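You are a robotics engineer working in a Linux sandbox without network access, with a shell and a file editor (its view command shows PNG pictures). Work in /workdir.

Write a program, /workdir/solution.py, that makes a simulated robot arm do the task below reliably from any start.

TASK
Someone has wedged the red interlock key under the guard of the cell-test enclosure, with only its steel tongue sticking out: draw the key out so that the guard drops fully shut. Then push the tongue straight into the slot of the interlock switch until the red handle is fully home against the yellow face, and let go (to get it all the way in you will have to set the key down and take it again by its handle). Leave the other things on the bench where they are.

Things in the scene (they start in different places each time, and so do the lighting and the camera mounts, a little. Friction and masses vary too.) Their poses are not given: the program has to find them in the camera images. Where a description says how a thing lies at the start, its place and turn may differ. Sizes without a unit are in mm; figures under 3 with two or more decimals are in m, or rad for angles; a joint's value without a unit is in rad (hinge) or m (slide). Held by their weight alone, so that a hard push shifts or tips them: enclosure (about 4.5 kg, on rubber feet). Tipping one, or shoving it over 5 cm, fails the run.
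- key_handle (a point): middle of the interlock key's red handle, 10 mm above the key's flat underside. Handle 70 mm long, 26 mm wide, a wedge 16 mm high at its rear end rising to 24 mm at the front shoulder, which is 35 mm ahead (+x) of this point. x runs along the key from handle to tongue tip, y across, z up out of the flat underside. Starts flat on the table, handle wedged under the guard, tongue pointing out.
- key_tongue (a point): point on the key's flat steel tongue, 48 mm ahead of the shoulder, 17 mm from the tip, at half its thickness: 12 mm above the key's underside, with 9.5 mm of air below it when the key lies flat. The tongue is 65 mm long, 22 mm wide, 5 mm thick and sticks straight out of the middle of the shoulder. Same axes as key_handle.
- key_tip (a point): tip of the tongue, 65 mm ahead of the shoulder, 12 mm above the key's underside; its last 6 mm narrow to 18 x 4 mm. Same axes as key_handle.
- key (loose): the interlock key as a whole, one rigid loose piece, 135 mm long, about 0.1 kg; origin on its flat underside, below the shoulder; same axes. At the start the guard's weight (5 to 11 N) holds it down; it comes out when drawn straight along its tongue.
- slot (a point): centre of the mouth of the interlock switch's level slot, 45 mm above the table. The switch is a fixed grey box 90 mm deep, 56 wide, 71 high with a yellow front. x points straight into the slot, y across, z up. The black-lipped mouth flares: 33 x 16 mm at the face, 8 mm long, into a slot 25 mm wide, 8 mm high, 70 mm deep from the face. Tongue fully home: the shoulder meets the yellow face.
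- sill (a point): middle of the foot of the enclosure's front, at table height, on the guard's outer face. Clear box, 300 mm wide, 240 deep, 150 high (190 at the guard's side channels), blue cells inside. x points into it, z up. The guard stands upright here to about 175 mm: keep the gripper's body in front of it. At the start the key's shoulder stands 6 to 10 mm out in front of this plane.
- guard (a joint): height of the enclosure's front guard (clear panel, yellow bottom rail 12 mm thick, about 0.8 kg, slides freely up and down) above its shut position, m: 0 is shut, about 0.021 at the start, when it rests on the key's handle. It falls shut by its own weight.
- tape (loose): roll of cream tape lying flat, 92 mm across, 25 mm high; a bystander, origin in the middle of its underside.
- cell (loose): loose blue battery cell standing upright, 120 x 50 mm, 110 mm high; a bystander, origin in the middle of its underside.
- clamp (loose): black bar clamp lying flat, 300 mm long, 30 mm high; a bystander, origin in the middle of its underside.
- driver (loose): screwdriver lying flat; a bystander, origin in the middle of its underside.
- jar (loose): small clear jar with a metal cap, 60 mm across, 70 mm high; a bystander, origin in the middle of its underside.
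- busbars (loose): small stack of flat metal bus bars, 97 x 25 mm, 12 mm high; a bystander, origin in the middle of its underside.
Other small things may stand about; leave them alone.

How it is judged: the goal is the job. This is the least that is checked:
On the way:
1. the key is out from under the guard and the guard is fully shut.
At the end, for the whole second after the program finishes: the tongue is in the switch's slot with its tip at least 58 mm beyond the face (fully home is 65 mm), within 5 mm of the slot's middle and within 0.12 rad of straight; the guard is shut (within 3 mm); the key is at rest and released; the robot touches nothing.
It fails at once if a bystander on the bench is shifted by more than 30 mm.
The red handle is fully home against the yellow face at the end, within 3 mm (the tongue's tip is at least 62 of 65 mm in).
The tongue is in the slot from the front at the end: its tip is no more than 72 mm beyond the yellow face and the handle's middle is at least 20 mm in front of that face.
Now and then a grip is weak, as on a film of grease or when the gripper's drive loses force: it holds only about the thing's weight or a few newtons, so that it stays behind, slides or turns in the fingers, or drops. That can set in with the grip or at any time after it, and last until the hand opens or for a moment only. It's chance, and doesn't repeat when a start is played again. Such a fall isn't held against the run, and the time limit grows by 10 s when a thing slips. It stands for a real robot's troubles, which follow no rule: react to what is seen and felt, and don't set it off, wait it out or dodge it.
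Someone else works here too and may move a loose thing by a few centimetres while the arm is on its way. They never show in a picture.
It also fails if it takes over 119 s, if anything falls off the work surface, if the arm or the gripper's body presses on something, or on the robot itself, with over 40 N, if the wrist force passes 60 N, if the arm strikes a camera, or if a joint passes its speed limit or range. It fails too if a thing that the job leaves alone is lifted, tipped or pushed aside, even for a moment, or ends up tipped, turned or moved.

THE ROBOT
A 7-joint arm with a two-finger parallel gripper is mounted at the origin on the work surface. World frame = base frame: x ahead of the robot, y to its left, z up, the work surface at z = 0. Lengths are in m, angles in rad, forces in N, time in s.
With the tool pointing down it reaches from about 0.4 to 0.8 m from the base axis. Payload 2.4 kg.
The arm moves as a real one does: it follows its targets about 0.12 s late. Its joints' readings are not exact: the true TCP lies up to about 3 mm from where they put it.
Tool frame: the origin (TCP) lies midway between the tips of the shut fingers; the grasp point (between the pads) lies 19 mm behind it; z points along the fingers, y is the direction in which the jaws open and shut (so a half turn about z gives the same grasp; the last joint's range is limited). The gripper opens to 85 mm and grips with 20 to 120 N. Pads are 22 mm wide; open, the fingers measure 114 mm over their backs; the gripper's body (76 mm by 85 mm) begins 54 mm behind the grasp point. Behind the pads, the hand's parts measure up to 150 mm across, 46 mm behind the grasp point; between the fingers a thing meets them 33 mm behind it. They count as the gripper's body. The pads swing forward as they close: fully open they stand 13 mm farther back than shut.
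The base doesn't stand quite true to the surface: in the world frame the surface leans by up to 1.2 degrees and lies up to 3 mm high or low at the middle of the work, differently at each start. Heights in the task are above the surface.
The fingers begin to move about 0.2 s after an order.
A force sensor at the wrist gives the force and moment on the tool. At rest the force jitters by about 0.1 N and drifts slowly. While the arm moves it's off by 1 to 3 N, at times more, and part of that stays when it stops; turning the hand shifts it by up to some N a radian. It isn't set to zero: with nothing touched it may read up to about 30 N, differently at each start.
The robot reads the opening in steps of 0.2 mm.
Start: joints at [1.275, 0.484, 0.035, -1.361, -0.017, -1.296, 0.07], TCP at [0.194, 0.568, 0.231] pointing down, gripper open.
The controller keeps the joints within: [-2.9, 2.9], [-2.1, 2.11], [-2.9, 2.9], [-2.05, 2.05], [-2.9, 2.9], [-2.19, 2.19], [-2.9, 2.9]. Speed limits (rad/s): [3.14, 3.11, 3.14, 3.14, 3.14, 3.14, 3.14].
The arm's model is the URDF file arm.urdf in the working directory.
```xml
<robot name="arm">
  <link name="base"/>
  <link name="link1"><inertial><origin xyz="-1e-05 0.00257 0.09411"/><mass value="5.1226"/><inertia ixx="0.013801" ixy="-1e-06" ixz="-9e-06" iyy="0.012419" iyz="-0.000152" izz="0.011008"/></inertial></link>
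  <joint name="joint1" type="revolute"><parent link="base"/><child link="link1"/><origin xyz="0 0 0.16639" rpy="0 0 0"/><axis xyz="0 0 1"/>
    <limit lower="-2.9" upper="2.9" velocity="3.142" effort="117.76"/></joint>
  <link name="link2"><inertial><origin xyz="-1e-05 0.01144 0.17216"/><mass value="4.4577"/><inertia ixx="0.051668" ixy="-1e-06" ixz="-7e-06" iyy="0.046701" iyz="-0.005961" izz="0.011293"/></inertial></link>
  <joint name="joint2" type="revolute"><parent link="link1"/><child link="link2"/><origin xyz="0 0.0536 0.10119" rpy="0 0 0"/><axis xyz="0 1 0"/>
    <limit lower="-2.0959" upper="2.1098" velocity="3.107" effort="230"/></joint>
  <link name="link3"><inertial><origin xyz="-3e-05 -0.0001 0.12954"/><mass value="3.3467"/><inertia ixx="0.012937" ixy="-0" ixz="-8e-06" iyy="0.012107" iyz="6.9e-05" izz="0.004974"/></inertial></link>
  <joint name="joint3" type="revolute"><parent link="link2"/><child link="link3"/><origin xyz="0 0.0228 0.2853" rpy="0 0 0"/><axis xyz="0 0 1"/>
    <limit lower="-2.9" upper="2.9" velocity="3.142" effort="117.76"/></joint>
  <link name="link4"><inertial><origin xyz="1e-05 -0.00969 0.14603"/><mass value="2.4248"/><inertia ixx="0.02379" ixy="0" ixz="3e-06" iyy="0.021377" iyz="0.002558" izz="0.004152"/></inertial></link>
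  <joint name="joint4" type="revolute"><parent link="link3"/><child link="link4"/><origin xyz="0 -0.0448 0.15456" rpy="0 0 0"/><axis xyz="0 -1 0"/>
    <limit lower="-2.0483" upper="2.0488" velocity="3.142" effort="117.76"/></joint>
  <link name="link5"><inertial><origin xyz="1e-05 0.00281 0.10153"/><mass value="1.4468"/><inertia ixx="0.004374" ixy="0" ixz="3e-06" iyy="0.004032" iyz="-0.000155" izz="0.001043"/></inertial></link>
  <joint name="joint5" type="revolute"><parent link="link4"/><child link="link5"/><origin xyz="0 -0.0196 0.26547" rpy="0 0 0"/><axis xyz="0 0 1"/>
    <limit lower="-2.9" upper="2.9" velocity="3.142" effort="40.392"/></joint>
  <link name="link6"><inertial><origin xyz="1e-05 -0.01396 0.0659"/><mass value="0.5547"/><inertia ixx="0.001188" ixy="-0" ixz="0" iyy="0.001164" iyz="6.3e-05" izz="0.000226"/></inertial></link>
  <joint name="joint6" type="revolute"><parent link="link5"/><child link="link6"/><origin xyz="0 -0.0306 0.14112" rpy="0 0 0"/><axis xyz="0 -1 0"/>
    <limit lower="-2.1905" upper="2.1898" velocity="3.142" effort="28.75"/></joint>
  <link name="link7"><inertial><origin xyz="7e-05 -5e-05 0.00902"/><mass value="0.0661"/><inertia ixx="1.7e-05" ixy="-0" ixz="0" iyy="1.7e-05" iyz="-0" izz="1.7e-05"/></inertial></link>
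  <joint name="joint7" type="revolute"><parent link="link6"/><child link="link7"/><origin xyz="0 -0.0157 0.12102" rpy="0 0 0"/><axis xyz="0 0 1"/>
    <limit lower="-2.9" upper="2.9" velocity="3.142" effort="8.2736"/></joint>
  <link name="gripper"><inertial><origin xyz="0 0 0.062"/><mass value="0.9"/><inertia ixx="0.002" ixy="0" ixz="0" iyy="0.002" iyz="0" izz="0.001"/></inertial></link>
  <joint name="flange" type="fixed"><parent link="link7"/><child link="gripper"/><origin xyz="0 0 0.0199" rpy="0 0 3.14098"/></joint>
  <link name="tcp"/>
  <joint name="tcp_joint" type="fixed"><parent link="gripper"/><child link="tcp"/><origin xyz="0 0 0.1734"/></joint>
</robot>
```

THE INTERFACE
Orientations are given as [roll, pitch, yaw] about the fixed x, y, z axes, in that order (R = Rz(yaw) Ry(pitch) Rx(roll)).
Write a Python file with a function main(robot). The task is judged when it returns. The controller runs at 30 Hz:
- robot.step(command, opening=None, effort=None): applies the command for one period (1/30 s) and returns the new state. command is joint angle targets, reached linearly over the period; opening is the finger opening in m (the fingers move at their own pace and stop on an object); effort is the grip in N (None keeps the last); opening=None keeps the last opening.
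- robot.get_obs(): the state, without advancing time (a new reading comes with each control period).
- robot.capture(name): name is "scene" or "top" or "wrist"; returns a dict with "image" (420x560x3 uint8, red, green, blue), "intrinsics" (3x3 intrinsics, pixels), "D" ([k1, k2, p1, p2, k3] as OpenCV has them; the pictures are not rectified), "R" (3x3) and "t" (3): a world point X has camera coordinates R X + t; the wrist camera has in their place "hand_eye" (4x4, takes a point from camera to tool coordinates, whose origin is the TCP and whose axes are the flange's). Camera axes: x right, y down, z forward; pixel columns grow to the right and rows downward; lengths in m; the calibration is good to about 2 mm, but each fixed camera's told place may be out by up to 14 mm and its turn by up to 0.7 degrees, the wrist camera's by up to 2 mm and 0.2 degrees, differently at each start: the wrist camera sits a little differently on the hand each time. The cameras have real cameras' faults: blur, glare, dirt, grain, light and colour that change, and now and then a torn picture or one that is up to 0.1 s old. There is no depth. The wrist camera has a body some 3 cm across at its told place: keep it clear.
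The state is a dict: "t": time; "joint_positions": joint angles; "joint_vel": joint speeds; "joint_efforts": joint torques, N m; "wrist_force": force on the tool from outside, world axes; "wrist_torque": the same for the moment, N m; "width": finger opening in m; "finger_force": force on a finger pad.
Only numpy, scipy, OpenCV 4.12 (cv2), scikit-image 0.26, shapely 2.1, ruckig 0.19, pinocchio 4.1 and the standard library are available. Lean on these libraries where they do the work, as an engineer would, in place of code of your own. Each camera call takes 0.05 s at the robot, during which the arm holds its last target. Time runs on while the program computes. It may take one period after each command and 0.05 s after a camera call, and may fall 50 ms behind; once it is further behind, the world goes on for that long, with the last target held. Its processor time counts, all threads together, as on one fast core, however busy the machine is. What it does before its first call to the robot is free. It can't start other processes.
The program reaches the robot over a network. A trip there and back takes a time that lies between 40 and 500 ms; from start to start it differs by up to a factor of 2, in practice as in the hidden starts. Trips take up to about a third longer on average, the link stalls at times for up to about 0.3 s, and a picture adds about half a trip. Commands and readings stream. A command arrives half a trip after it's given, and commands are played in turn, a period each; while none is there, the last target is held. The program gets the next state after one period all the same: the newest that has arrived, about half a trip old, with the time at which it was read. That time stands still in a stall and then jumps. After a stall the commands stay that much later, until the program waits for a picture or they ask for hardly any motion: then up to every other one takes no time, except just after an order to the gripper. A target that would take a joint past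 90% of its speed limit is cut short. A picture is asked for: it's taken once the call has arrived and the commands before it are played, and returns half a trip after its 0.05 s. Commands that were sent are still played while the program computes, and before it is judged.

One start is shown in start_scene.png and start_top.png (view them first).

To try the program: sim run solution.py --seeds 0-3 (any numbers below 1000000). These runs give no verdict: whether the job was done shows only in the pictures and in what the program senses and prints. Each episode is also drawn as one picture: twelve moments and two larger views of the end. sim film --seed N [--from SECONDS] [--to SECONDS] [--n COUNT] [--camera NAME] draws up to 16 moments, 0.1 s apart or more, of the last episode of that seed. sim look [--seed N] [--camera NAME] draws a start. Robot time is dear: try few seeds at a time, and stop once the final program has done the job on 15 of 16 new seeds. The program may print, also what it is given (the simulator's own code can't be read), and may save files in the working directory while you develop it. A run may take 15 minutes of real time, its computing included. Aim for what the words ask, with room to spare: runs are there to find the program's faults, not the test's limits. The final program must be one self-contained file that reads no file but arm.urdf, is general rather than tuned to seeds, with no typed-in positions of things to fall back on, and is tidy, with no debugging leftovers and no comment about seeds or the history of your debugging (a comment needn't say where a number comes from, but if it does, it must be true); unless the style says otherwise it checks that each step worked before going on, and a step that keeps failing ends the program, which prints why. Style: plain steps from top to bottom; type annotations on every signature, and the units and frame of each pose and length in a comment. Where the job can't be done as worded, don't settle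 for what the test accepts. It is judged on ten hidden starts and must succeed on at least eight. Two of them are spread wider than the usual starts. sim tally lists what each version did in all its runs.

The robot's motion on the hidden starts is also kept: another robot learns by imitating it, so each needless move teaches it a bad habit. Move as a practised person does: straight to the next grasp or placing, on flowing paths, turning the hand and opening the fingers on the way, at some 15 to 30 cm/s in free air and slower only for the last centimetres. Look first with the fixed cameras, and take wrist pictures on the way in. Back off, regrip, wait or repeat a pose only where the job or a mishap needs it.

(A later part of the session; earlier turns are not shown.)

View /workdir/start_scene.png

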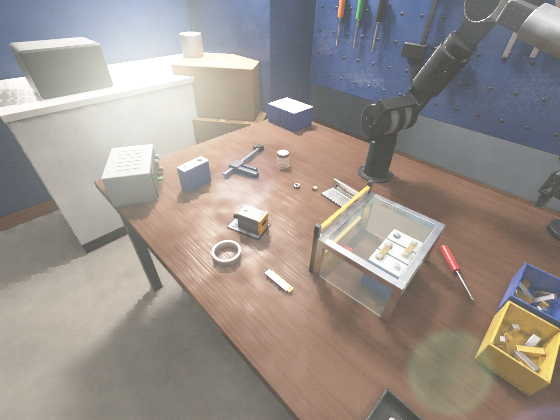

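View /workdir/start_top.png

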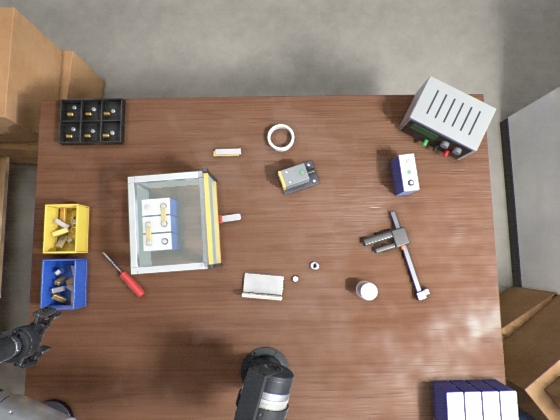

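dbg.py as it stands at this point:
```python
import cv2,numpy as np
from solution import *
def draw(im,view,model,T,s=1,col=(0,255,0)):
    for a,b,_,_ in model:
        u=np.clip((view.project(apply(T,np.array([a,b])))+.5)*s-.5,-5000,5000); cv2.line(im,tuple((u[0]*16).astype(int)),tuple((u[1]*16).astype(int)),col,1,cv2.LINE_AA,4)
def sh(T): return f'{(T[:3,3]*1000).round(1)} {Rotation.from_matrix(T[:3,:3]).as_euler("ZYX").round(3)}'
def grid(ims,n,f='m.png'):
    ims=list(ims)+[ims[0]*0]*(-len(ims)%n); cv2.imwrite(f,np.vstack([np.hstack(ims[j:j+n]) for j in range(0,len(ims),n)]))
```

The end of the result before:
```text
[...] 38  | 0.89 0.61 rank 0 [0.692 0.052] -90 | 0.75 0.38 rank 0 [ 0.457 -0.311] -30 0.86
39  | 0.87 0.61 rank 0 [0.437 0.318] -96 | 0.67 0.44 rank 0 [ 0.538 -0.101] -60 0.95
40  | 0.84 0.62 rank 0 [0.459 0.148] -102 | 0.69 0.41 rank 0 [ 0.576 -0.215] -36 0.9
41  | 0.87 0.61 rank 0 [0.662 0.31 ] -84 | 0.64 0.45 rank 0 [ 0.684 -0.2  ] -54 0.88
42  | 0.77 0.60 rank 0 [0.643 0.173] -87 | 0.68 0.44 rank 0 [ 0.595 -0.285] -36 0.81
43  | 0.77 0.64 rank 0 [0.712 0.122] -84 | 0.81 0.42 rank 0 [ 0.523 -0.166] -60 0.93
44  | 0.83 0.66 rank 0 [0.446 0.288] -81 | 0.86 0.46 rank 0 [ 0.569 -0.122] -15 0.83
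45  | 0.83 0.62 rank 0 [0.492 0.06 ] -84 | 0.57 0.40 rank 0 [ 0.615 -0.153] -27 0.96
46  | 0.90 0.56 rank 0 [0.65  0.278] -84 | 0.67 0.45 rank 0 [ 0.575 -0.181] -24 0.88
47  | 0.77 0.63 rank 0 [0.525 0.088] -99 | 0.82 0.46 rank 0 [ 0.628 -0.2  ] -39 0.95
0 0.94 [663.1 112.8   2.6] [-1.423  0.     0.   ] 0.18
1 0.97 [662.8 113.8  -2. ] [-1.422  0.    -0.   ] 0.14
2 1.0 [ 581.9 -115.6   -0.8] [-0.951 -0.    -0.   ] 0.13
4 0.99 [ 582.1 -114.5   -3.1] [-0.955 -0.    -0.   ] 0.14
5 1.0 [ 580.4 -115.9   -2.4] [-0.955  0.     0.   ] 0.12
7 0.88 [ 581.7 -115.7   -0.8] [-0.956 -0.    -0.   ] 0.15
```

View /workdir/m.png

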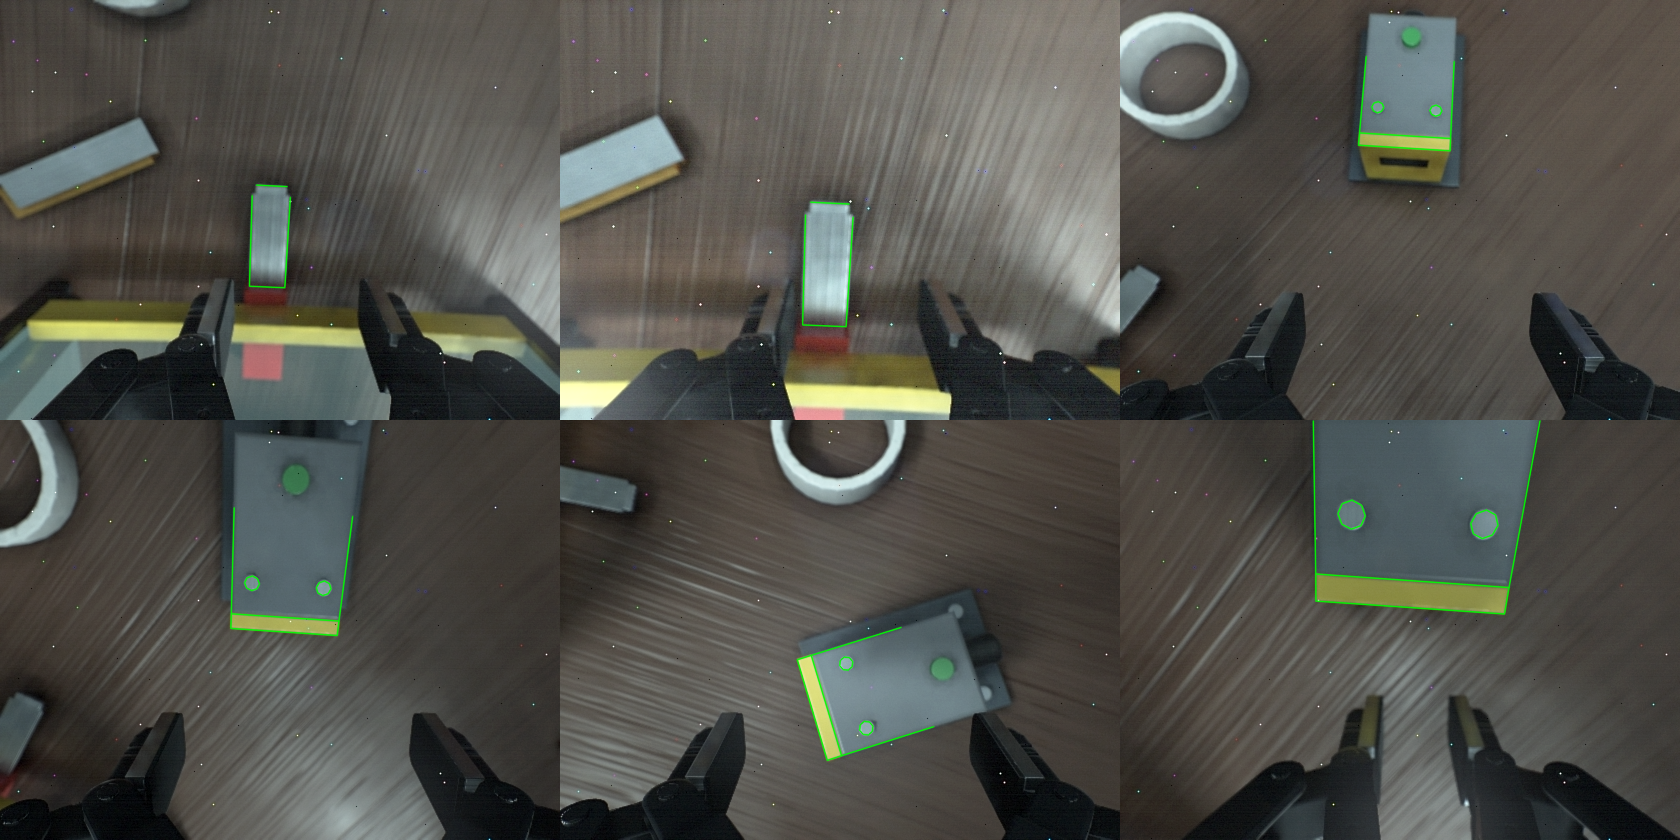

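```bash
cd /workdir; cp solution.py part_vision.py; cat > part_arm.py <<'E'


# ---------------------------------------------------------------- arm

PERIOD = 1 / 30  # s
JOINT_LIMITS = np.array([2.9, 2.1, 2.9, 2.05, 2.9, 2.19, 2.9]) - 0.005  # rad, either way
TURN_SPEED = 1.3  # rad/s, of the hand about the vertical


class Arm:
    """The robot, commanded in hand poses."""

    def __init__(self, robot: Any) -> None:
        self.model = pin.buildModelFromUrdf("arm.urdf")
        self.data = self.model.createData()
        self.tcp = self.model.getFrameId("tcp")
        self.robot = robot
        self.state = robot.get_obs()
        self.joints = np.array(self.state["joint_positions"])  # the last command
        self.hand = self.felt_hand()  # the last commanded hand pose

    def tool_pose(self, joints: Array) -> Array:
        """Pose of the tool frame at some joint angles."""
        pin.framesForwardKinematics(self.model, self.data, joints)
        return self.data.oMf[self.tcp].homogeneous.copy()

    def felt_hand(self) -> Array:
        """Hand pose by the newest joint readings."""
        tool = self.tool_pose(np.array(self.state["joint_positions"]))
        return np.r_[tool[:3, 3], heading(tool)]

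    def solve(self, hand: Array, joints: Array) -> Array:
        """Joint angles near the given ones for a hand pose, easing the elbow towards upright."""
        goal = hand_frame(hand) @ np.diag([1.0, -1.0, -1.0, 1.0])
        joints = joints.copy()
        elbow = 0.97 * joints[2]
        for _ in range(20):
            tool = self.tool_pose(joints)
            error = np.r_[goal[:3, 3] - tool[:3, 3], pin.log3(goal[:3, :3] @ tool[:3, :3].T), elbow - joints[2]]
            if np.abs(error).max() < 1e-6:
                if np.all(np.abs(joints) < JOINT_LIMITS):
                    return joints
                break
            jacobian = pin.computeFrameJacobian(self.model, self.data, joints, self.tcp, pin.LOCAL_WORLD_ALIGNED)
            joints += np.linalg.solve(np.vstack([jacobian, np.eye(7)[2]]), error)
        raise Failure(f"the hand cannot reach {np.round(hand, 3)}")

    def step(self, hand: Array, opening: float | None = None, effort: float | None = None) -> None:
        """Command a hand pose, and perhaps a finger opening (m) and grip (N), for one period."""
        self.joints = self.solve(hand, self.joints)
        self.hand = hand
        self.state = self.robot.step(self.joints, opening, effort)

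    def path(self, legs: list[tuple[Array, float]], blend: float = 0.45) -> Array:
        """Hand poses, one a period, along straight legs (end pose, speed in m/s) whose corners blend over some seconds."""
        poses, times = [self.hand], [0.0]
        for end, speed in legs:
            change = end - poses[-1]
            change[3] = (change[3] + np.pi) % (2 * np.pi) - np.pi
            poses.append(poses[-1] + change)
            times.append(times[-1] + max(np.linalg.norm(change[:3]) / speed, abs(change[3]) / TURN_SPEED, 1e-3))
        window = np.hanning(round(blend / PERIOD) + 2)[1:-1]
        clock = np.arange(2 - len(window), np.ceil(times[-1] / PERIOD) + len(window)) * PERIOD
        return np.column_stack([np.convolve(np.interp(clock, times, column), window / window.sum(), "valid")
                                for column in np.array(poses).T])

    def move(self, legs: list[tuple[Array, float]], opening: float | None = None, blend: float = 0.45,
             abort: Callable[[], bool] | None = None) -> bool:
        """Follow a path, setting the finger opening (m) on the way; False if abort cut it short."""
        for hand in self.path(legs, blend):
            self.step(hand, opening)
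            if abort is not None and abort():
                return False
        return True

    def grip(self, effort: float) -> float:
        """Shut the fingers with an effort (N) and return the width (m) at which they stop."""
        before = self.state["width"]
        widths: list[tuple[float, float]] = []
        for _ in range(round(3 / PERIOD)):
            self.step(self.hand, 0.0, effort)
            now, width = self.state["t"], self.state["width"]
            widths.append((now, width))
            if width < before - 0.003 and any(now - t > 0.08 and w - width < 0.0005 for t, w in widths):
                break
        return self.state["width"]

    def release(self, opening: float) -> None:
        """Open the fingers to a width (m) and wait until they are felt to move."""
        before = self.state["width"]
        for _ in range(round(3 / PERIOD)):
            self.step(self.hand, opening)
            if self.state["width"] > min(before + 0.002, opening - 0.002):
                return
        raise Failure("the fingers do not open")

    def look(self, camera: str = "wrist") -> View:
        """Take a picture; for the wrist camera the arm first gets time to catch up with its target."""
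        if camera == "wrist":
            for _ in range(6):
                self.step(self.hand)
        shot = self.robot.capture(camera)
        self.state = self.robot.get_obs()
        if camera == "wrist":
            return View(shot, self.tool_pose(np.array(self.state["joint_positions"])) @ np.array(shot["hand_eye"]))
        to_camera = np.eye(4)
        to_camera[:3, :3], to_camera[:3, 3] = shot["R"], shot["t"]
        return View(shot, np.linalg.inv(to_camera))
E
cat > part_dev.py <<'E'


import pickle, time as _time
def sh(T): return f'{(T[:3,3]*1000).round(1)} {Rotation.from_matrix(T[:3,:3]).as_euler("ZYX").round(3)}'
class Rec:
    def __init__(s,r): s.r=r; s.log=[]; s.pics=[]; s.fits=[]
    def get_obs(s): return s.r.get_obs()
    def step(s,q,opening=None,effort=None):
        o=s.r.step(q,opening,effort); s.log.append((np.array(q),opening,effort,o)); return o
    def capture(s,n):
        c=s.r.capture(n); s.pics.append((n,c,s.r.get_obs(),len(s.log))); return c
_main=main
def main(robot):
    rec=Rec(robot); _fit=View.fit; _sv=View.survey
    def fit(s,model,guess,spread,*a,**k):
        m=_fit(s,model,guess,spread,*a,**k); rec.fits.append((len(rec.pics)-1,[tuple(e) for e in model],m.score,m.pose,guess))
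        print(f'  [{robot.get_obs()["t"]:.1f}] pic{len(rec.pics)-1} fit n={len(model)} {m.score:.2f} {sh(m.pose)}'); return m
    def sv(s,model):
        m=_sv(s,model); rec.fits.append((len(rec.pics)-1,[tuple(e) for e in model],m.score,m.pose,m.pose)); print(f'  survey {m.score:.2f} {sh(m.pose)}'); return m
    View.fit=fit; View.survey=sv
    try: _main(rec)
    finally:
        f=f'data/r{int(_time.time()*10)%10000000}.pkl'; pickle.dump((rec.log,rec.pics,rec.fits),open(f,'wb')); print('  saved',f)
E
cat > part_x.py <<'E'

def main(robot):
    arm=Arm(robot); top=arm.look('top'); key=top.survey(WEDGED_KEY).pose; sw=top.survey(SWITCH).pose
    a=hand_at(key,.075,.235); a0=a.copy()
    arm.move([(a,.3),(hand_at(key,.075,.085),.25)])
    k0=key; key=arm.look().locate(TONGUE,key,.04,.2,.004).pose
    sw[:2,3]+=key[:2,3]-k0[:2,3]
    # touch-down for the true table height
    arm.move([(hand_at(key,.05,.035),.15),(hand_at(key,.049,.005),.06)],.05)
    arm.look()
    print('grip',arm.grip(40))
    arm.move([(hand_at(key,.134,.0065),.1)]); print('w',arm.state['width'])
    arm.release(.056)
    arm.look(); f0=arm.state['wrist_force'].copy()
    for i in range(200):
        arm.step(arm.hand-[0,0,.004/30,0])
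        if arm.state['wrist_force'][2]-f0[2]>3: print('touch',arm.felt_hand(),arm.state['wrist_force']-f0); break
    key=key@frame((.085,0,0))
    arm.move([(hand_at(key,.049,.04),.15),(hand_at(key,0,.055),.2)])
    key=arm.look().locate(KEY,key,.02,.15,.004).pose
    arm.move([(hand_at(key,-.024,.035),.15),(hand_at(key,-.024,.005),.06)])
    print('grip',arm.grip(25))
    held=np.linalg.inv(hand_frame(arm.hand))@key
    up=arm.hand+[0,0,.05,0]
    arm.move([(up,.15),(hand_at(sw,-.07,.09),.25)])
    v=arm.look(); sw=v.locate(SWITCH_FRONT,sw,.03,.2,.006).pose
    k=v.fit(KEY,hand_frame(arm.hand)@held,(.003,.002,.002,.003,.01,.02)).pose; print('held',sh(held),sh(np.linalg.inv(hand_frame(arm.hand))@k))
    def at(x,z=.033):
        T=sw@frame((x,0,z))@np.linalg.inv(held); return np.r_[T[:3,3],heading(T)]
    arm.move([(at(-.075,.075),.15),(at(-.071),.1)])
    v=arm.look(); s2=v.fit(SWITCH_FRONT,sw,(.002,.002,.002,.003,.003,.01)).pose
    k=v.fit(KEY,hand_frame(arm.hand)@held,(.003,.002,.002,.003,.01,.02)).pose; print('held',sh(held),sh(np.linalg.inv(hand_frame(arm.hand))@k))
    f0=arm.state['wrist_force'].copy()
    print(arm.move([(at(-.04),.012),(at(-.006),.025),(at(.003),.006)],abort=lambda:np.linalg.norm(arm.state['wrist_force']-f0)>25))
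    arm.look()
    arm.release(.056); arm.move([(arm.hand+[0,0,.06,0],.15)]); arm.look()
E
cat > show.py <<'E'
from dbg import *
import pickle,sys,glob,os,lib0
def load(f): return pickle.load(open(f,'rb'))
def view(p):
    n,c,o,k=p
    if n=='wrist': return View(c,lib0.fk(o['joint_positions'])@c['hand_eye'])
    E=np.eye(4);E[:3,:3]=c['R'];E[:3,3]=c['t'];return View(c,np.linalg.inv(E))
def runs(): return sorted(glob.glob('data/r*.pkl'),key=os.path.getmtime)
def pics(f,over=True):
    log,P,fits=load(f);ims=[]
    for i,p in enumerate(P):
        im=p[1]['image'][...,::-1].copy();v=view(p)
        for k,m,s,T,g in fits:
            if k==i and over: draw(im,v,m,T,1,(0,255,0) if s>.5 else (255,0,255))
        cv2.putText(im,f'{f[5:-4]} {i} t={p[2]["t"]:.1f}',(5,410),0,.5,(0,255,255));ims.append(im)
    return ims
def forces(f,a=0,b=1e9,st=3):
    log,P,fits=load(f);f0=None
    for q,op,ef,o in log[::st]:
        if a<=o['t']<=b:
            T=lib0.fk(o['joint_positions']);C=lib0.fk(q);R=frame((0,0,0),heading(T))[:3,:3]
            if f0 is None: f0=o['wrist_force'];p0=T[:3,3]
            print(f"{o['t']:.2f} pos",((T[:3,3]-p0)@R*1000).round(1),'cmd',((C[:3,3]-p0)@R*1000).round(1),'F',((o['wrist_force']-f0)@R).round(1),f"w {o['width']*1000:.1f} ff {o['finger_force']:.1f}")
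if __name__=='__main__':
    fs=[a for a in sys.argv[1:]] or runs()[-1:]
    grid([i for f in fs for i in pics(f)],3)
E
cat part_vision.py part_arm.py part_x.py part_dev.py > dev.py; sim run dev.py --seeds 1; python show.py; python -c "
from show import *
forces(runs()[-1],6,st=5)"
```

View /workdir/m.png

```text
seed 1: ran (36.78 s, 0.43 s of it while the program computed)
  peaks (forces smoothed over 0.04 s; joint_speed as a share of its limit): {'wrist_N': 25.86, 'joint_speed': 0.29}
  printed:
      survey 0.84 [645. 130.   0.] [-1.359  0.     0.   ]
      survey 0.68 [563.5 -91.5   0. ] [-0.935  0.     0.   ]
      [5.3] pic1 fit n=4 1.00 [662.7 114.6  -2.8] [-1.424 -0.    -0.   ]
    grip 0.020541
    w 0.020541
    touch [ 0.6822647  -0.01772196 -0.00755504 -1.42423261] [-0.79141231 -0.01847859  3.30970672]
      [18.0] pic4 fit n=7 0.84 [673.6  36.5  -8.4] [-1.416e+00 -1.000e-03 -1.000e-03]
    grip 0.025550999999999997
      [23.1] pic5 fit n=22 0.58 [ 580.6 -115.    -2.7] [-0.956  0.     0.   ]
      [23.1] pic5 fit n=7 0.97 [555.5 -70.5  82.7] [-0.934  0.045 -0.001]
    held [24. -0. -5.] [ 0.    -0.001 -0.001] [25.5  0.9 -7.3] [ 0.001  0.045 -0.001]
      [25.4] pic6 fit n=22 0.35 [ 580.6 -115.8   -2. ] [-0.953  0.     0.   ]
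      [25.5] pic6 fit n=7 0.98 [541.6 -58.1  28.8] [-0.955  0.041 -0.001]
    held [24. -0. -5.] [ 0.    -0.001 -0.001] [26.   1.  -6.5] [ 0.     0.041 -0.001]
    True
      saved data/r2215383.pkl
seed 1 drawn, picture: /workdir/pics/film_4_1.png
1 run
6.00 pos [0. 0. 0.] cmd [ -6.3  10.3 -54.7] F [0. 0. 0.] w 85.3 ff 0.0
6.12 pos [-0.2  0.4 -1. ] cmd [ -6.9  10.8 -66.1] F [-0.2  0.3 -0.2] w 83.0 ff 0.0
6.28 pos [-1.4  2.5 -9.9] cmd [ -7.3  10.7 -75.8] F [-0.1  0.1  0.2] w 61.5 ff 0.0
6.44 pos [ -4.1   5.  -30.9] cmd [ -7.8  10.6 -81.8] F [-0.4  0.9 -0.2] w 49.9 ff 0.0
6.67 pos [ -6.7   7.9 -53.2] cmd [ -8.   10.4 -82.8] F [-0.2  0.1 -0.2] w 49.9 ff 0.0
6.84 pos [ -7.4  11.  -60.5] cmd [ -8.1  10.4 -82.8] F [-0.7  0.5 -1.1] w 49.9 ff 0.0
8.05 pos [ -8.1  10.3 -82.7] cmd [ -8.1  10.3 -82.8] F [-0.1  0.2 -0.2] w 49.9 ff 0.0
8.22 pos [ -8.1  10.3 -82.7] cmd [ -8.1  10.3 -82.8] F [-0.1  0.2 -0.2] w 49.9 ff 0.0
8.34 pos [ -8.1  10.3 -82.7] cmd [ -8.1  10.3 -82.8] F [ 0.   0.3 -0.2] w 49.9 ff 0.0
8.54 pos [ -8.1  10.3 -82.7] cmd [ -8.1  10.3 -82.8] F [-0.   0.2 -0.2] w 49.9 ff 0.0
8.71 pos [ -8.1  10.3 -82.8] cmd [ -8.1  10.3 -82.8] F [ 0.   0.1 -0.3] w 46.4 ff 0.0
8.88 pos [ -8.1  10.2 -82.9] cmd [ -8.1  10.3 -82.8] F [ 0.5 -0.7  0.5] w 21.7 ff 4.8
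9.04 pos [ -8.   10.1 -82.9] cmd [ -8.1  10.3 -82.8] F [ 0.8 -1.4  1.7] w 20.5 ff 40.7
9.22 pos [ -8.   10.1 -82.9] cmd [ -5.2  10.3 -82.7] F [ 0.9 -1.3  1.7] w 20.5 ff 40.7
9.36 pos [ -8.   10.1 -83. ] cmd [  7.   10.3 -82.5] F [ 0.3 -1.3  1.6] w 20.5 ff 40.7
9.53 pos [ -8.   10.1 -82.9] cmd [ 23.6  10.3 -82.2] F [-0.1 -1.3  1.5] w 20.5 ff 40.7
9.70 pos [ -8.   10.1 -83. ] cmd [ 40.2  10.3 -81.9] F [-0.2 -1.3  1.6] w 20.5 ff 40.7
9.81 pos [ -8.   10.1 -82.9] cmd [ 56.9  10.3 -81.6] F [-0.1 -1.1  1.6] w 20.5 ff 40.6
9.97 pos [ -3.8  10.  -83. ] cmd [ 71.3  10.1 -81.4] F [-3.6 -0.1  1. ] w 20.5 ff 40.6
10.20 pos [  9.3  10.3 -82.7] cmd [ 76.7  10.2 -81.3] F [-3.5  0.9  0.4] w 20.5 ff 40.5
10.37 pos [ 26.5  10.1 -82.7] cmd [ 76.9  10.4 -81.3] F [-2.3  0.7 -1.4] w 20.5 ff 40.3
10.55 pos [ 45.5  10.  -82.3] cmd [ 76.9  10.4 -81.3] F [-2.2  0.2 -2.3] w 20.5 ff 40.3
10.72 pos [ 62.8  10.3 -81.5] cmd [ 76.9  10.4 -81.3] F [ 0.4  0.2 -1.1] w 20.5 ff 40.4
10.88 pos [ 75.1  10.3 -81.3] cmd [ 76.9  10.5 -81.3] F [ 0.3  0.7 -1.5] w 20.5 ff 40.4
11.01 pos [ 77.7  10.2 -81.2] cmd [ 76.9  10.4 -81.3] F [-0.   0.5 -1.6] w 20.5 ff 40.4
11.21 pos [ 77.8  10.2 -81.2] cmd [ 76.9  10.4 -81.3] F [-0.1  0.6 -0.4] w 26.4 ff 0.0
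11.34 pos [ 77.6  10.4 -81.1] cmd [ 76.9  10.4 -81.3] F [-0.3  0.6 -0.6] w 46.3 ff 0.0
12.41 pos [ 77.1  10.4 -81.2] cmd [ 76.9  10.4 -81.8] F [-0.1  0.5 -0.5] w 55.9 ff 0.0
12.53 pos [ 77.1  10.4 -81.2] cmd [ 76.9  10.4 -82.5] F [-0.1  0.5 -0.6] w 55.9 ff 0.0
12.71 pos [ 77.1  10.5 -81.2] cmd [ 76.9  10.4 -83.1] F [-0.1  0.6 -0.4] w 55.9 ff 0.0
12.88 pos [ 77.1  10.4 -81.2] cmd [ 76.9  10.4 -83.8] F [-0.2  0.6 -0.5] w 55.9 ff 0.0
13.06 pos [ 77.   10.4 -81.2] cmd [ 76.9  10.4 -84.5] F [-0.   0.4 -0.5] w 55.9 ff 0.0
13.18 pos [ 76.9  10.3 -81.6] cmd [ 76.9  10.3 -85.1] F [-0.2  0.4 -0.5] w 55.9 ff 0.0
13.36 pos [ 76.8  10.3 -82.4] cmd [ 76.9  10.3 -85.8] F [-0.1  0.6 -0.3] w 55.9 ff 0.0
13.53 pos [ 76.8  10.6 -83.1] cmd [ 76.9  10.3 -86.5] F [-0.2  0.7 -0.3] w 55.9 ff 0.0
13.71 pos [ 76.9  10.8 -83.7] cmd [ 76.9  10.3 -87.1] F [-0.2  0.6 -0.4] w 55.9 ff 0.0
13.86 pos [ 76.9  10.9 -84.3] cmd [ 76.9  10.3 -87.8] F [-0.4  0.7 -0.7] w 55.9 ff 0.0
14.07 pos [ 76.8  10.5 -85.4] cmd [ 76.9  10.3 -88.5] F [-0.3  0.5 -0.4] w 55.9 ff 0.0
14.23 pos [ 76.8  10.4 -86.1] cmd [ 76.9  10.3 -89.1] F [-0.4  0.6 -0.3] w 55.9 ff 0.0
14.37 pos [ 76.8  10.4 -86.6] cmd [ 76.9  10.3 -89.8] F [-0.3  0.3 -0.4] w 55.9 ff 0.0
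14.57 pos [ 76.8  10.4 -87.4] cmd [ 76.9  10.3 -90.5] F [-0.4  0.3 -0.6] w 55.9 ff 0.0
14.72 pos [ 76.8  10.4 -88.1] cmd [ 76.9  10.3 -91.1] F [-0.4  0.4 -0.4] w 55.9 ff 0.0
14.89 pos [ 76.7  10.4 -88.8] cmd [ 76.9  10.3 -91.8] F [-0.4  0.5 -0.5] w 55.9 ff 0.0
15.03 pos [ 76.7  10.4 -89.3] cmd [ 76.9  10.3 -92.5] F [-0.1  0.4 -0.4] w 55.9 ff 0.0
15.22 pos [ 76.7  10.4 -90.1] cmd [ 76.9  10.3 -93.1] F [-0.2  0.3 -0.5] w 55.9 ff 0.0
15.35 pos [ 76.7  10.4 -90.6] cmd [ 76.9  10.3 -93.8] F [-0.1  0.4 -0.5] w 55.9 ff 0.0
15.47 pos [ 76.7  10.4 -91.1] cmd [ 76.9  10.3 -94.5] F [ 0.   0.4 -0.4] w 55.9 ff 0.0
15.70 pos [ 76.7  10.4 -92. ] cmd [ 76.9  10.3 -95.1] F [ 0.1  0.2 -0.7] w 55.9 ff 0.0
15.87 pos [ 76.7  10.4 -92.6] cmd [ 76.9  10.3 -95.8] F [-0.3 -0.2  2.7] w 55.9 ff 1.7
16.03 pos [ 76.7  10.4 -92.6] cmd [ 76.9  10.4 -93.3] F [-0.7 -1.2  7.4] w 55.9 ff 4.0
16.20 pos [ 76.7  10.4 -92.7] cmd [ 76.9  10.4 -77.8] F [-1.  -2.  11.3] w 55.9 ff 5.9
16.36 pos [ 76.7  10.4 -92.7] cmd [ 72.8  10.3 -55.3] F [-1.4 -2.7 15.3] w 55.9 ff 7.9
16.56 pos [ 76.7  10.4 -92.7] cmd [ 52.1  10.4 -40.6] F [-1.7 -3.4 19.5] w 55.9 ff 10.0
16.69 pos [ 76.7  10.4 -92.8] cmd [ 31.8  10.3 -33.9] F [-1.8 -3.8 21.3] w 55.9 ff 10.8
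16.86 pos [ 76.7  10.4 -92.5] cmd [ 27.9  10.4 -32.8] F [-0.4 -0.9  1. ] w 55.9 ff 0.9
17.07 pos [ 76.4   8.4 -74.8] cmd [ 27.9  10.4 -32.8] F [ 0.1  0.2 -1.2] w 55.9 ff 0.0
18.05 pos [ 27.3  10.3 -33.1] cmd [ 27.5  10.3 -33.1] F [-0.5  0.4 -0.4] w 55.9 ff 0.0
18.22 pos [ 27.8  10.3 -32.8] cmd [ 20.3  10.1 -39.2] F [-0.1  0.4 -0.2] w 55.9 ff 0.0
18.35 pos [ 27.9  10.4 -32.7] cmd [  5.2   9.7 -53.1] F [-0.1  0.5 -0.3] w 55.9 ff 0.0
18.62 pos [ 28.   10.4 -32.8] cmd [ -1.9   9.5 -65.4] F [-0.2  0.5 -0.4] w 55.9 ff 0.0
18.78 pos [ 27.6  10.  -33.2] cmd [ -2.3   9.5 -75.5] F [ 0.1 -0.1 -0.3] w 55.9 ff 0.0
18.94 pos [ 22.   10.5 -37.4] cmd [ -2.3   9.5 -84.5] F [1.  0.4 0.1] w 55.9 ff 0.0
19.11 pos [  7.3   9.7 -51.2] cmd [ -2.2   9.5 -88.2] F [-0.2  0.3 -1. ] w 55.9 ff 0.0
19.13 pos [  5.2   9.5 -53.5] cmd [ -2.2   9.5 -88.4] F [ 0.2 -0.  -0.7] w 55.9 ff 0.0
19.27 pos [ -1.9   9.2 -64.6] cmd [ -2.2   9.5 -88.4] F [-0.1  1.2 -0.8] w 55.9 ff 0.0
19.57 pos [ -2.5   9.5 -82.1] cmd [ -2.2   9.5 -88.4] F [-0.   0.6 -0.6] w 55.9 ff 0.0
19.72 pos [ -2.6   9.4 -87.2] cmd [ -2.2   9.5 -88.4] F [-0.1 -0.1 -0.5] w 55.9 ff 0.0
19.94 pos [ -2.6   9.7 -88.2] cmd [ -2.2   9.5 -88.4] F [ 0.1  0.2 -0.6] w 55.9 ff 0.0
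20.06 pos [ -2.6   9.7 -88.2] cmd [ -2.2   9.5 -88.4] F [ 0.1  0.1 -0.7] w 51.3 ff 0.0
20.23 pos [ -2.6   9.7 -88.2] cmd [ -2.2   9.5 -88.4] F [ 0.   0.2 -0.6] w 26.6 ff 0.1
20.40 pos [ -2.5   9.8 -88.1] cmd [ -2.2   9.5 -88.3] F [-0.7  0.2  5.8] w 25.6 ff 26.1
20.62 pos [ -2.3   9.7 -88.2] cmd [ -2.2   9.5 -84. ] F [ 0.2  0.2 -0.8] w 25.9 ff 7.4
20.69 pos [ -2.2   9.7 -88.2] cmd [ -2.2   9.5 -65.7] F [ 0.3  0.3 -0.8] w 25.9 ff 7.3
20.86 pos [ -2.2   9.7 -88.2] cmd [  1.5   3.5 -43.4] F [ 0.3  0.3 -0.8] w 25.9 ff 7.3
21.09 pos [ -2.2   9.7 -88.3] cmd [ 17.  -21.7 -29.3] F [0.3 0.6 0.1] w 25.9 ff 7.3
21.23 pos [ -2.2   9.  -87.7] cmd [ 38.  -55.9 -18.9] F [ 0.3  0.2 -1.5] w 25.9 ff 7.1
21.40 pos [ -2.2   7.1 -74.7] cmd [ 59.1 -90.3  -8.7] F [ 0.4 -0.3 -1.9] w 25.2 ff 32.7
21.57 pos [ -0.2   7.5 -49.3] cmd [  76.5 -122.6    0.6] F [ 0.1  1.1 -0.9] w 25.2 ff 32.7
21.74 pos [ 11.  -13.8 -31.1] cmd [  75.1 -142.     4.7] F [ 0.2  0.8 -0.8] w 25.2 ff 32.7
21.93 pos [ 24.1 -55.6 -18.9] cmd [  58.5 -150.7    5. ] F [ 0.3 -0.1 -2. ] w 25.2 ff 32.7
22.11 pos [  27.3 -101.4   -7.5] cmd [  39.5 -156.8    5. ] F [-0.2  1.  -1.6] w 25.2 ff 32.8
23.28 pos [  14.5 -161.1    5. ] cmd [  12.2 -161.4    3.8] F [-0.2  0.6 -1. ] w 25.2 ff 32.8
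23.48 pos [  14.4 -161.1    5. ] cmd [   0.8 -163.1   -4.1] F [-0.1  0.6 -1.1] w 25.2 ff 32.8
23.69 pos [  14.5 -161.1    5. ] cmd [  -6.7 -164.4  -18.6] F [-0.1  0.6 -1.1] w 25.2 ff 32.8
23.86 pos [  14.4 -161.1    4.9] cmd [  -5.8 -164.5  -34.9] F [-0.1  0.6 -1. ] w 25.2 ff 32.8
24.02 pos [  11.8 -161.8    2. ] cmd [  -4.  -164.5  -46.9] F [ 0.3  0.7 -1.4] w 25.2 ff 32.8
24.19 pos [   2.  -163.8   -5.8] cmd [  -2.4 -164.5  -49.7] F [ 0.   0.1 -0.6] w 25.2 ff 32.8
24.36 pos [  -3.2 -163.8  -16.8] cmd [  -1.5 -164.6  -49.7] F [ 0.1 -0.  -1.4] w 25.2 ff 32.8
25.58 pos [  -1.1 -164.5  -49.6] cmd [  -1.  -164.6  -49.7] F [ 0.2  0.4 -1.3] w 25.2 ff 32.8
25.75 pos [  -1.  -164.5  -49.6] cmd [  -0.3 -164.6  -49.7] F [ 0.2  0.5 -1.3] w 25.2 ff 32.8
25.91 pos [  -1.1 -164.6  -49.7] cmd [   1.5 -164.6  -49.7] F [ 0.1  0.5 -1.4] w 25.2 ff 32.8
26.02 pos [  -1.1 -164.6  -49.8] cmd [   3.5 -164.6  -49.7] F [ 0.1  0.5 -1.4] w 25.2 ff 32.8
26.08 pos [  -1.1 -164.5  -49.7] cmd [   5.5 -164.6  -49.7] F [ 0.1  0.4 -1.3] w 25.2 ff 32.8
26.41 pos [  -0.6 -165.2  -50.3] cmd [   7.5 -164.6  -49.7] F [ 0.1  0.1 -1.6] w 25.2 ff 32.8
26.56 pos [   1.2 -165.   -50.2] cmd [   9.6 -164.6  -49.7] F [ 0.2  0.1 -1.8] w 25.2 ff 32.8
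26.75 pos [   3.6 -164.6  -49.8] cmd [  11.5 -164.6  -49.7] F [-1.3 -0.   0.6] w 25.2 ff 33.0
26.80 pos [   4.2 -164.5  -49.7] cmd [  13.5 -164.6  -49.7] F [-1.7 -0.1  1.6] w 25.2 ff 33.1
27.09 pos [   7.2 -164.4  -49.5] cmd [  15.5 -164.6  -49.7] F [-0.5 -0.6  3.9] w 25.2 ff 33.4
27.23 pos [   9.4 -164.1  -49.4] cmd [  17.7 -164.5  -49.7] F [-0.2  0.4  2.9] w 25.2 ff 33.3
27.41 pos [  10.6 -164.2  -49.5] cmd [  19.6 -164.6  -49.7] F [-1.6  0.5  3.7] w 25.2 ff 33.4
27.57 pos [  11.2 -164.7  -49.9] cmd [  21.4 -164.6  -49.7] F [-7.6  1.4  4.5] w 25.2 ff 33.5
27.73 pos [  14.3 -164.4  -49.7] cmd [  23.5 -164.6  -49.7] F [-0.4  0.5  2.4] w 25.2 ff 33.3
27.86 pos [  16.  -164.5  -49.7] cmd [  25.6 -164.5  -49.7] F [-0.6  0.6  2.6] w 25.2 ff 33.3
28.02 pos [  17.8 -164.6  -49.7] cmd [  27.6 -164.6  -49.7] F [-0.6  0.7  2.5] w 25.2 ff 33.3
28.12 pos [  18.8 -164.6  -49.7] cmd [  29.8 -164.6  -49.7] F [-0.4  0.8  2.4] w 25.2 ff 33.3
28.33 pos [  21.3 -164.6  -49.7] cmd [  33.3 -164.6  -49.7] F [0.  0.7 2. ] w 25.2 ff 33.3
28.53 pos [  23.7 -164.6  -49.7] cmd [  37.4 -164.6  -49.7] F [-0.2  0.4  2.2] w 25.2 ff 33.3
28.70 pos [  25.7 -164.6  -49.7] cmd [  41.6 -164.6  -49.7] F [-0.3  0.3  1.6] w 25.2 ff 33.2
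28.80 pos [  26.9 -164.6  -49.7] cmd [  45.8 -164.6  -49.7] F [-0.3  0.5  1.9] w 25.2 ff 33.2
28.97 pos [  29.1 -164.6  -49.7] cmd [  49.9 -164.6  -49.7] F [-0.4  0.6  1.5] w 25.2 ff 33.2
29.13 pos [  32.1 -164.6  -49.7] cmd [  54.1 -164.6  -49.7] F [-0.5  0.9  1.5] w 25.2 ff 33.2
29.42 pos [  39.1 -164.6  -49.8] cmd [  58.3 -164.6  -49.7] F [-0.4  0.5  1.4] w 25.2 ff 33.2
29.58 pos [  43.3 -164.6  -49.8] cmd [  62.2 -164.6  -49.7] F [0.  0.7 1.3] w 25.2 ff 33.2
29.74 pos [  47.2 -164.6  -49.7] cmd [  64.5 -164.6  -49.7] F [-0.3  0.1  1.2] w 25.2 ff 33.2
29.91 pos [  51.4 -164.6  -49.8] cmd [  65.6 -164.6  -49.7] F [-0.   0.3  0.8] w 25.2 ff 33.1
30.03 pos [  54.5 -164.6  -49.7] cmd [  66.6 -164.6  -49.7] F [-0.2  0.3  0.9] w 25.2 ff 33.1
30.19 pos [  58.2 -164.6  -49.8] cmd [  67.6 -164.6  -49.7] F [-0.6  0.2  0.6] w 25.2 ff 33.1
30.37 pos [  62.2 -164.6  -49.8] cmd [  68.6 -164.6  -49.7] F [-0.2  0.7  0.7] w 25.2 ff 33.1
30.57 pos [  62.3 -165.1  -50. ] cmd [  69.3 -164.7  -49.7] F [-9.7  1.3  3.9] w 25.2 ff 33.4
30.71 pos [  62.2 -165.1  -50.1] cmd [  70.2 -164.7  -49.7] F [-11.6   1.1   3.8] w 25.2 ff 33.5
30.88 pos [  62.2 -165.2  -50.4] cmd [  71.2 -164.7  -49.7] F [-14.    1.1   4.7] w 25.2 ff 33.6
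31.05 pos [  62.2 -165.3  -50.6] cmd [  72.1 -164.7  -49.7] F [-15.9   0.7   4.5] w 25.2 ff 33.6
31.26 pos [  62.2 -165.3  -51. ] cmd [  72.4 -164.8  -49.7] F [-18.4   0.4   5. ] w 25.2 ff 33.6
31.37 pos [  62.3 -165.3  -51.1] cmd [  72.4 -164.8  -49.7] F [-19.7   0.2   5.4] w 25.2 ff 33.7
31.52 pos [  62.2 -165.4  -51.3] cmd [  72.4 -164.8  -49.7] F [-21.1   0.    5. ] w 25.2 ff 33.6
32.61 pos [  62.4 -165.5  -52. ] cmd [  72.2 -164.9  -49.7] F [-25.2  -0.4   5. ] w 25.2 ff 33.7
32.80 pos [  62.3 -165.4  -52. ] cmd [  72.2 -164.9  -49.7] F [-25.2  -0.4   5. ] w 25.2 ff 33.7
32.94 pos [  62.4 -165.5  -52. ] cmd [  72.2 -164.9  -49.7] F [-25.2  -0.3   5. ] w 25.2 ff 33.7
33.11 pos [  62.3 -165.5  -52. ] cmd [  72.2 -164.9  -49.7] F [-25.1  -0.4   5. ] w 25.2 ff 33.7
33.29 pos [  69.5 -164.   -50.6] cmd [  72.3 -164.9  -49.7] F [1.5 0.8 0.3] w 36.1 ff 0.0
33.48 pos [  73.2 -164.8  -49.8] cmd [  73.1 -164.5  -45.4] F [ 0.3  0.1 -0.7] w 55.9 ff 0.0
33.62 pos [  73.5 -164.8  -49.8] cmd [  73.1 -164.5  -27. ] F [ 0.1  0.1 -0.5] w 55.9 ff 0.0
33.79 pos [  73.6 -164.8  -49.9] cmd [  73.1 -164.5   -3.5] F [ 0.2  0.2 -0.6] w 55.9 ff 0.0
33.89 pos [  73.6 -164.8  -49.8] cmd [  73.1 -164.5    9. ] F [ 0.2  0.1 -0.6] w 55.9 ff 0.0
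34.04 pos [  73.6 -164.8  -49.2] cmd [  73.1 -164.5   10.3] F [ 0.3 -0.  -1.3] w 55.9 ff 0.0
34.13 pos [  73.2 -165.3  -45.2] cmd [  73.1 -164.5   10.3] F [ 0.2  0.1 -1.3] w 55.9 ff 0.0
```

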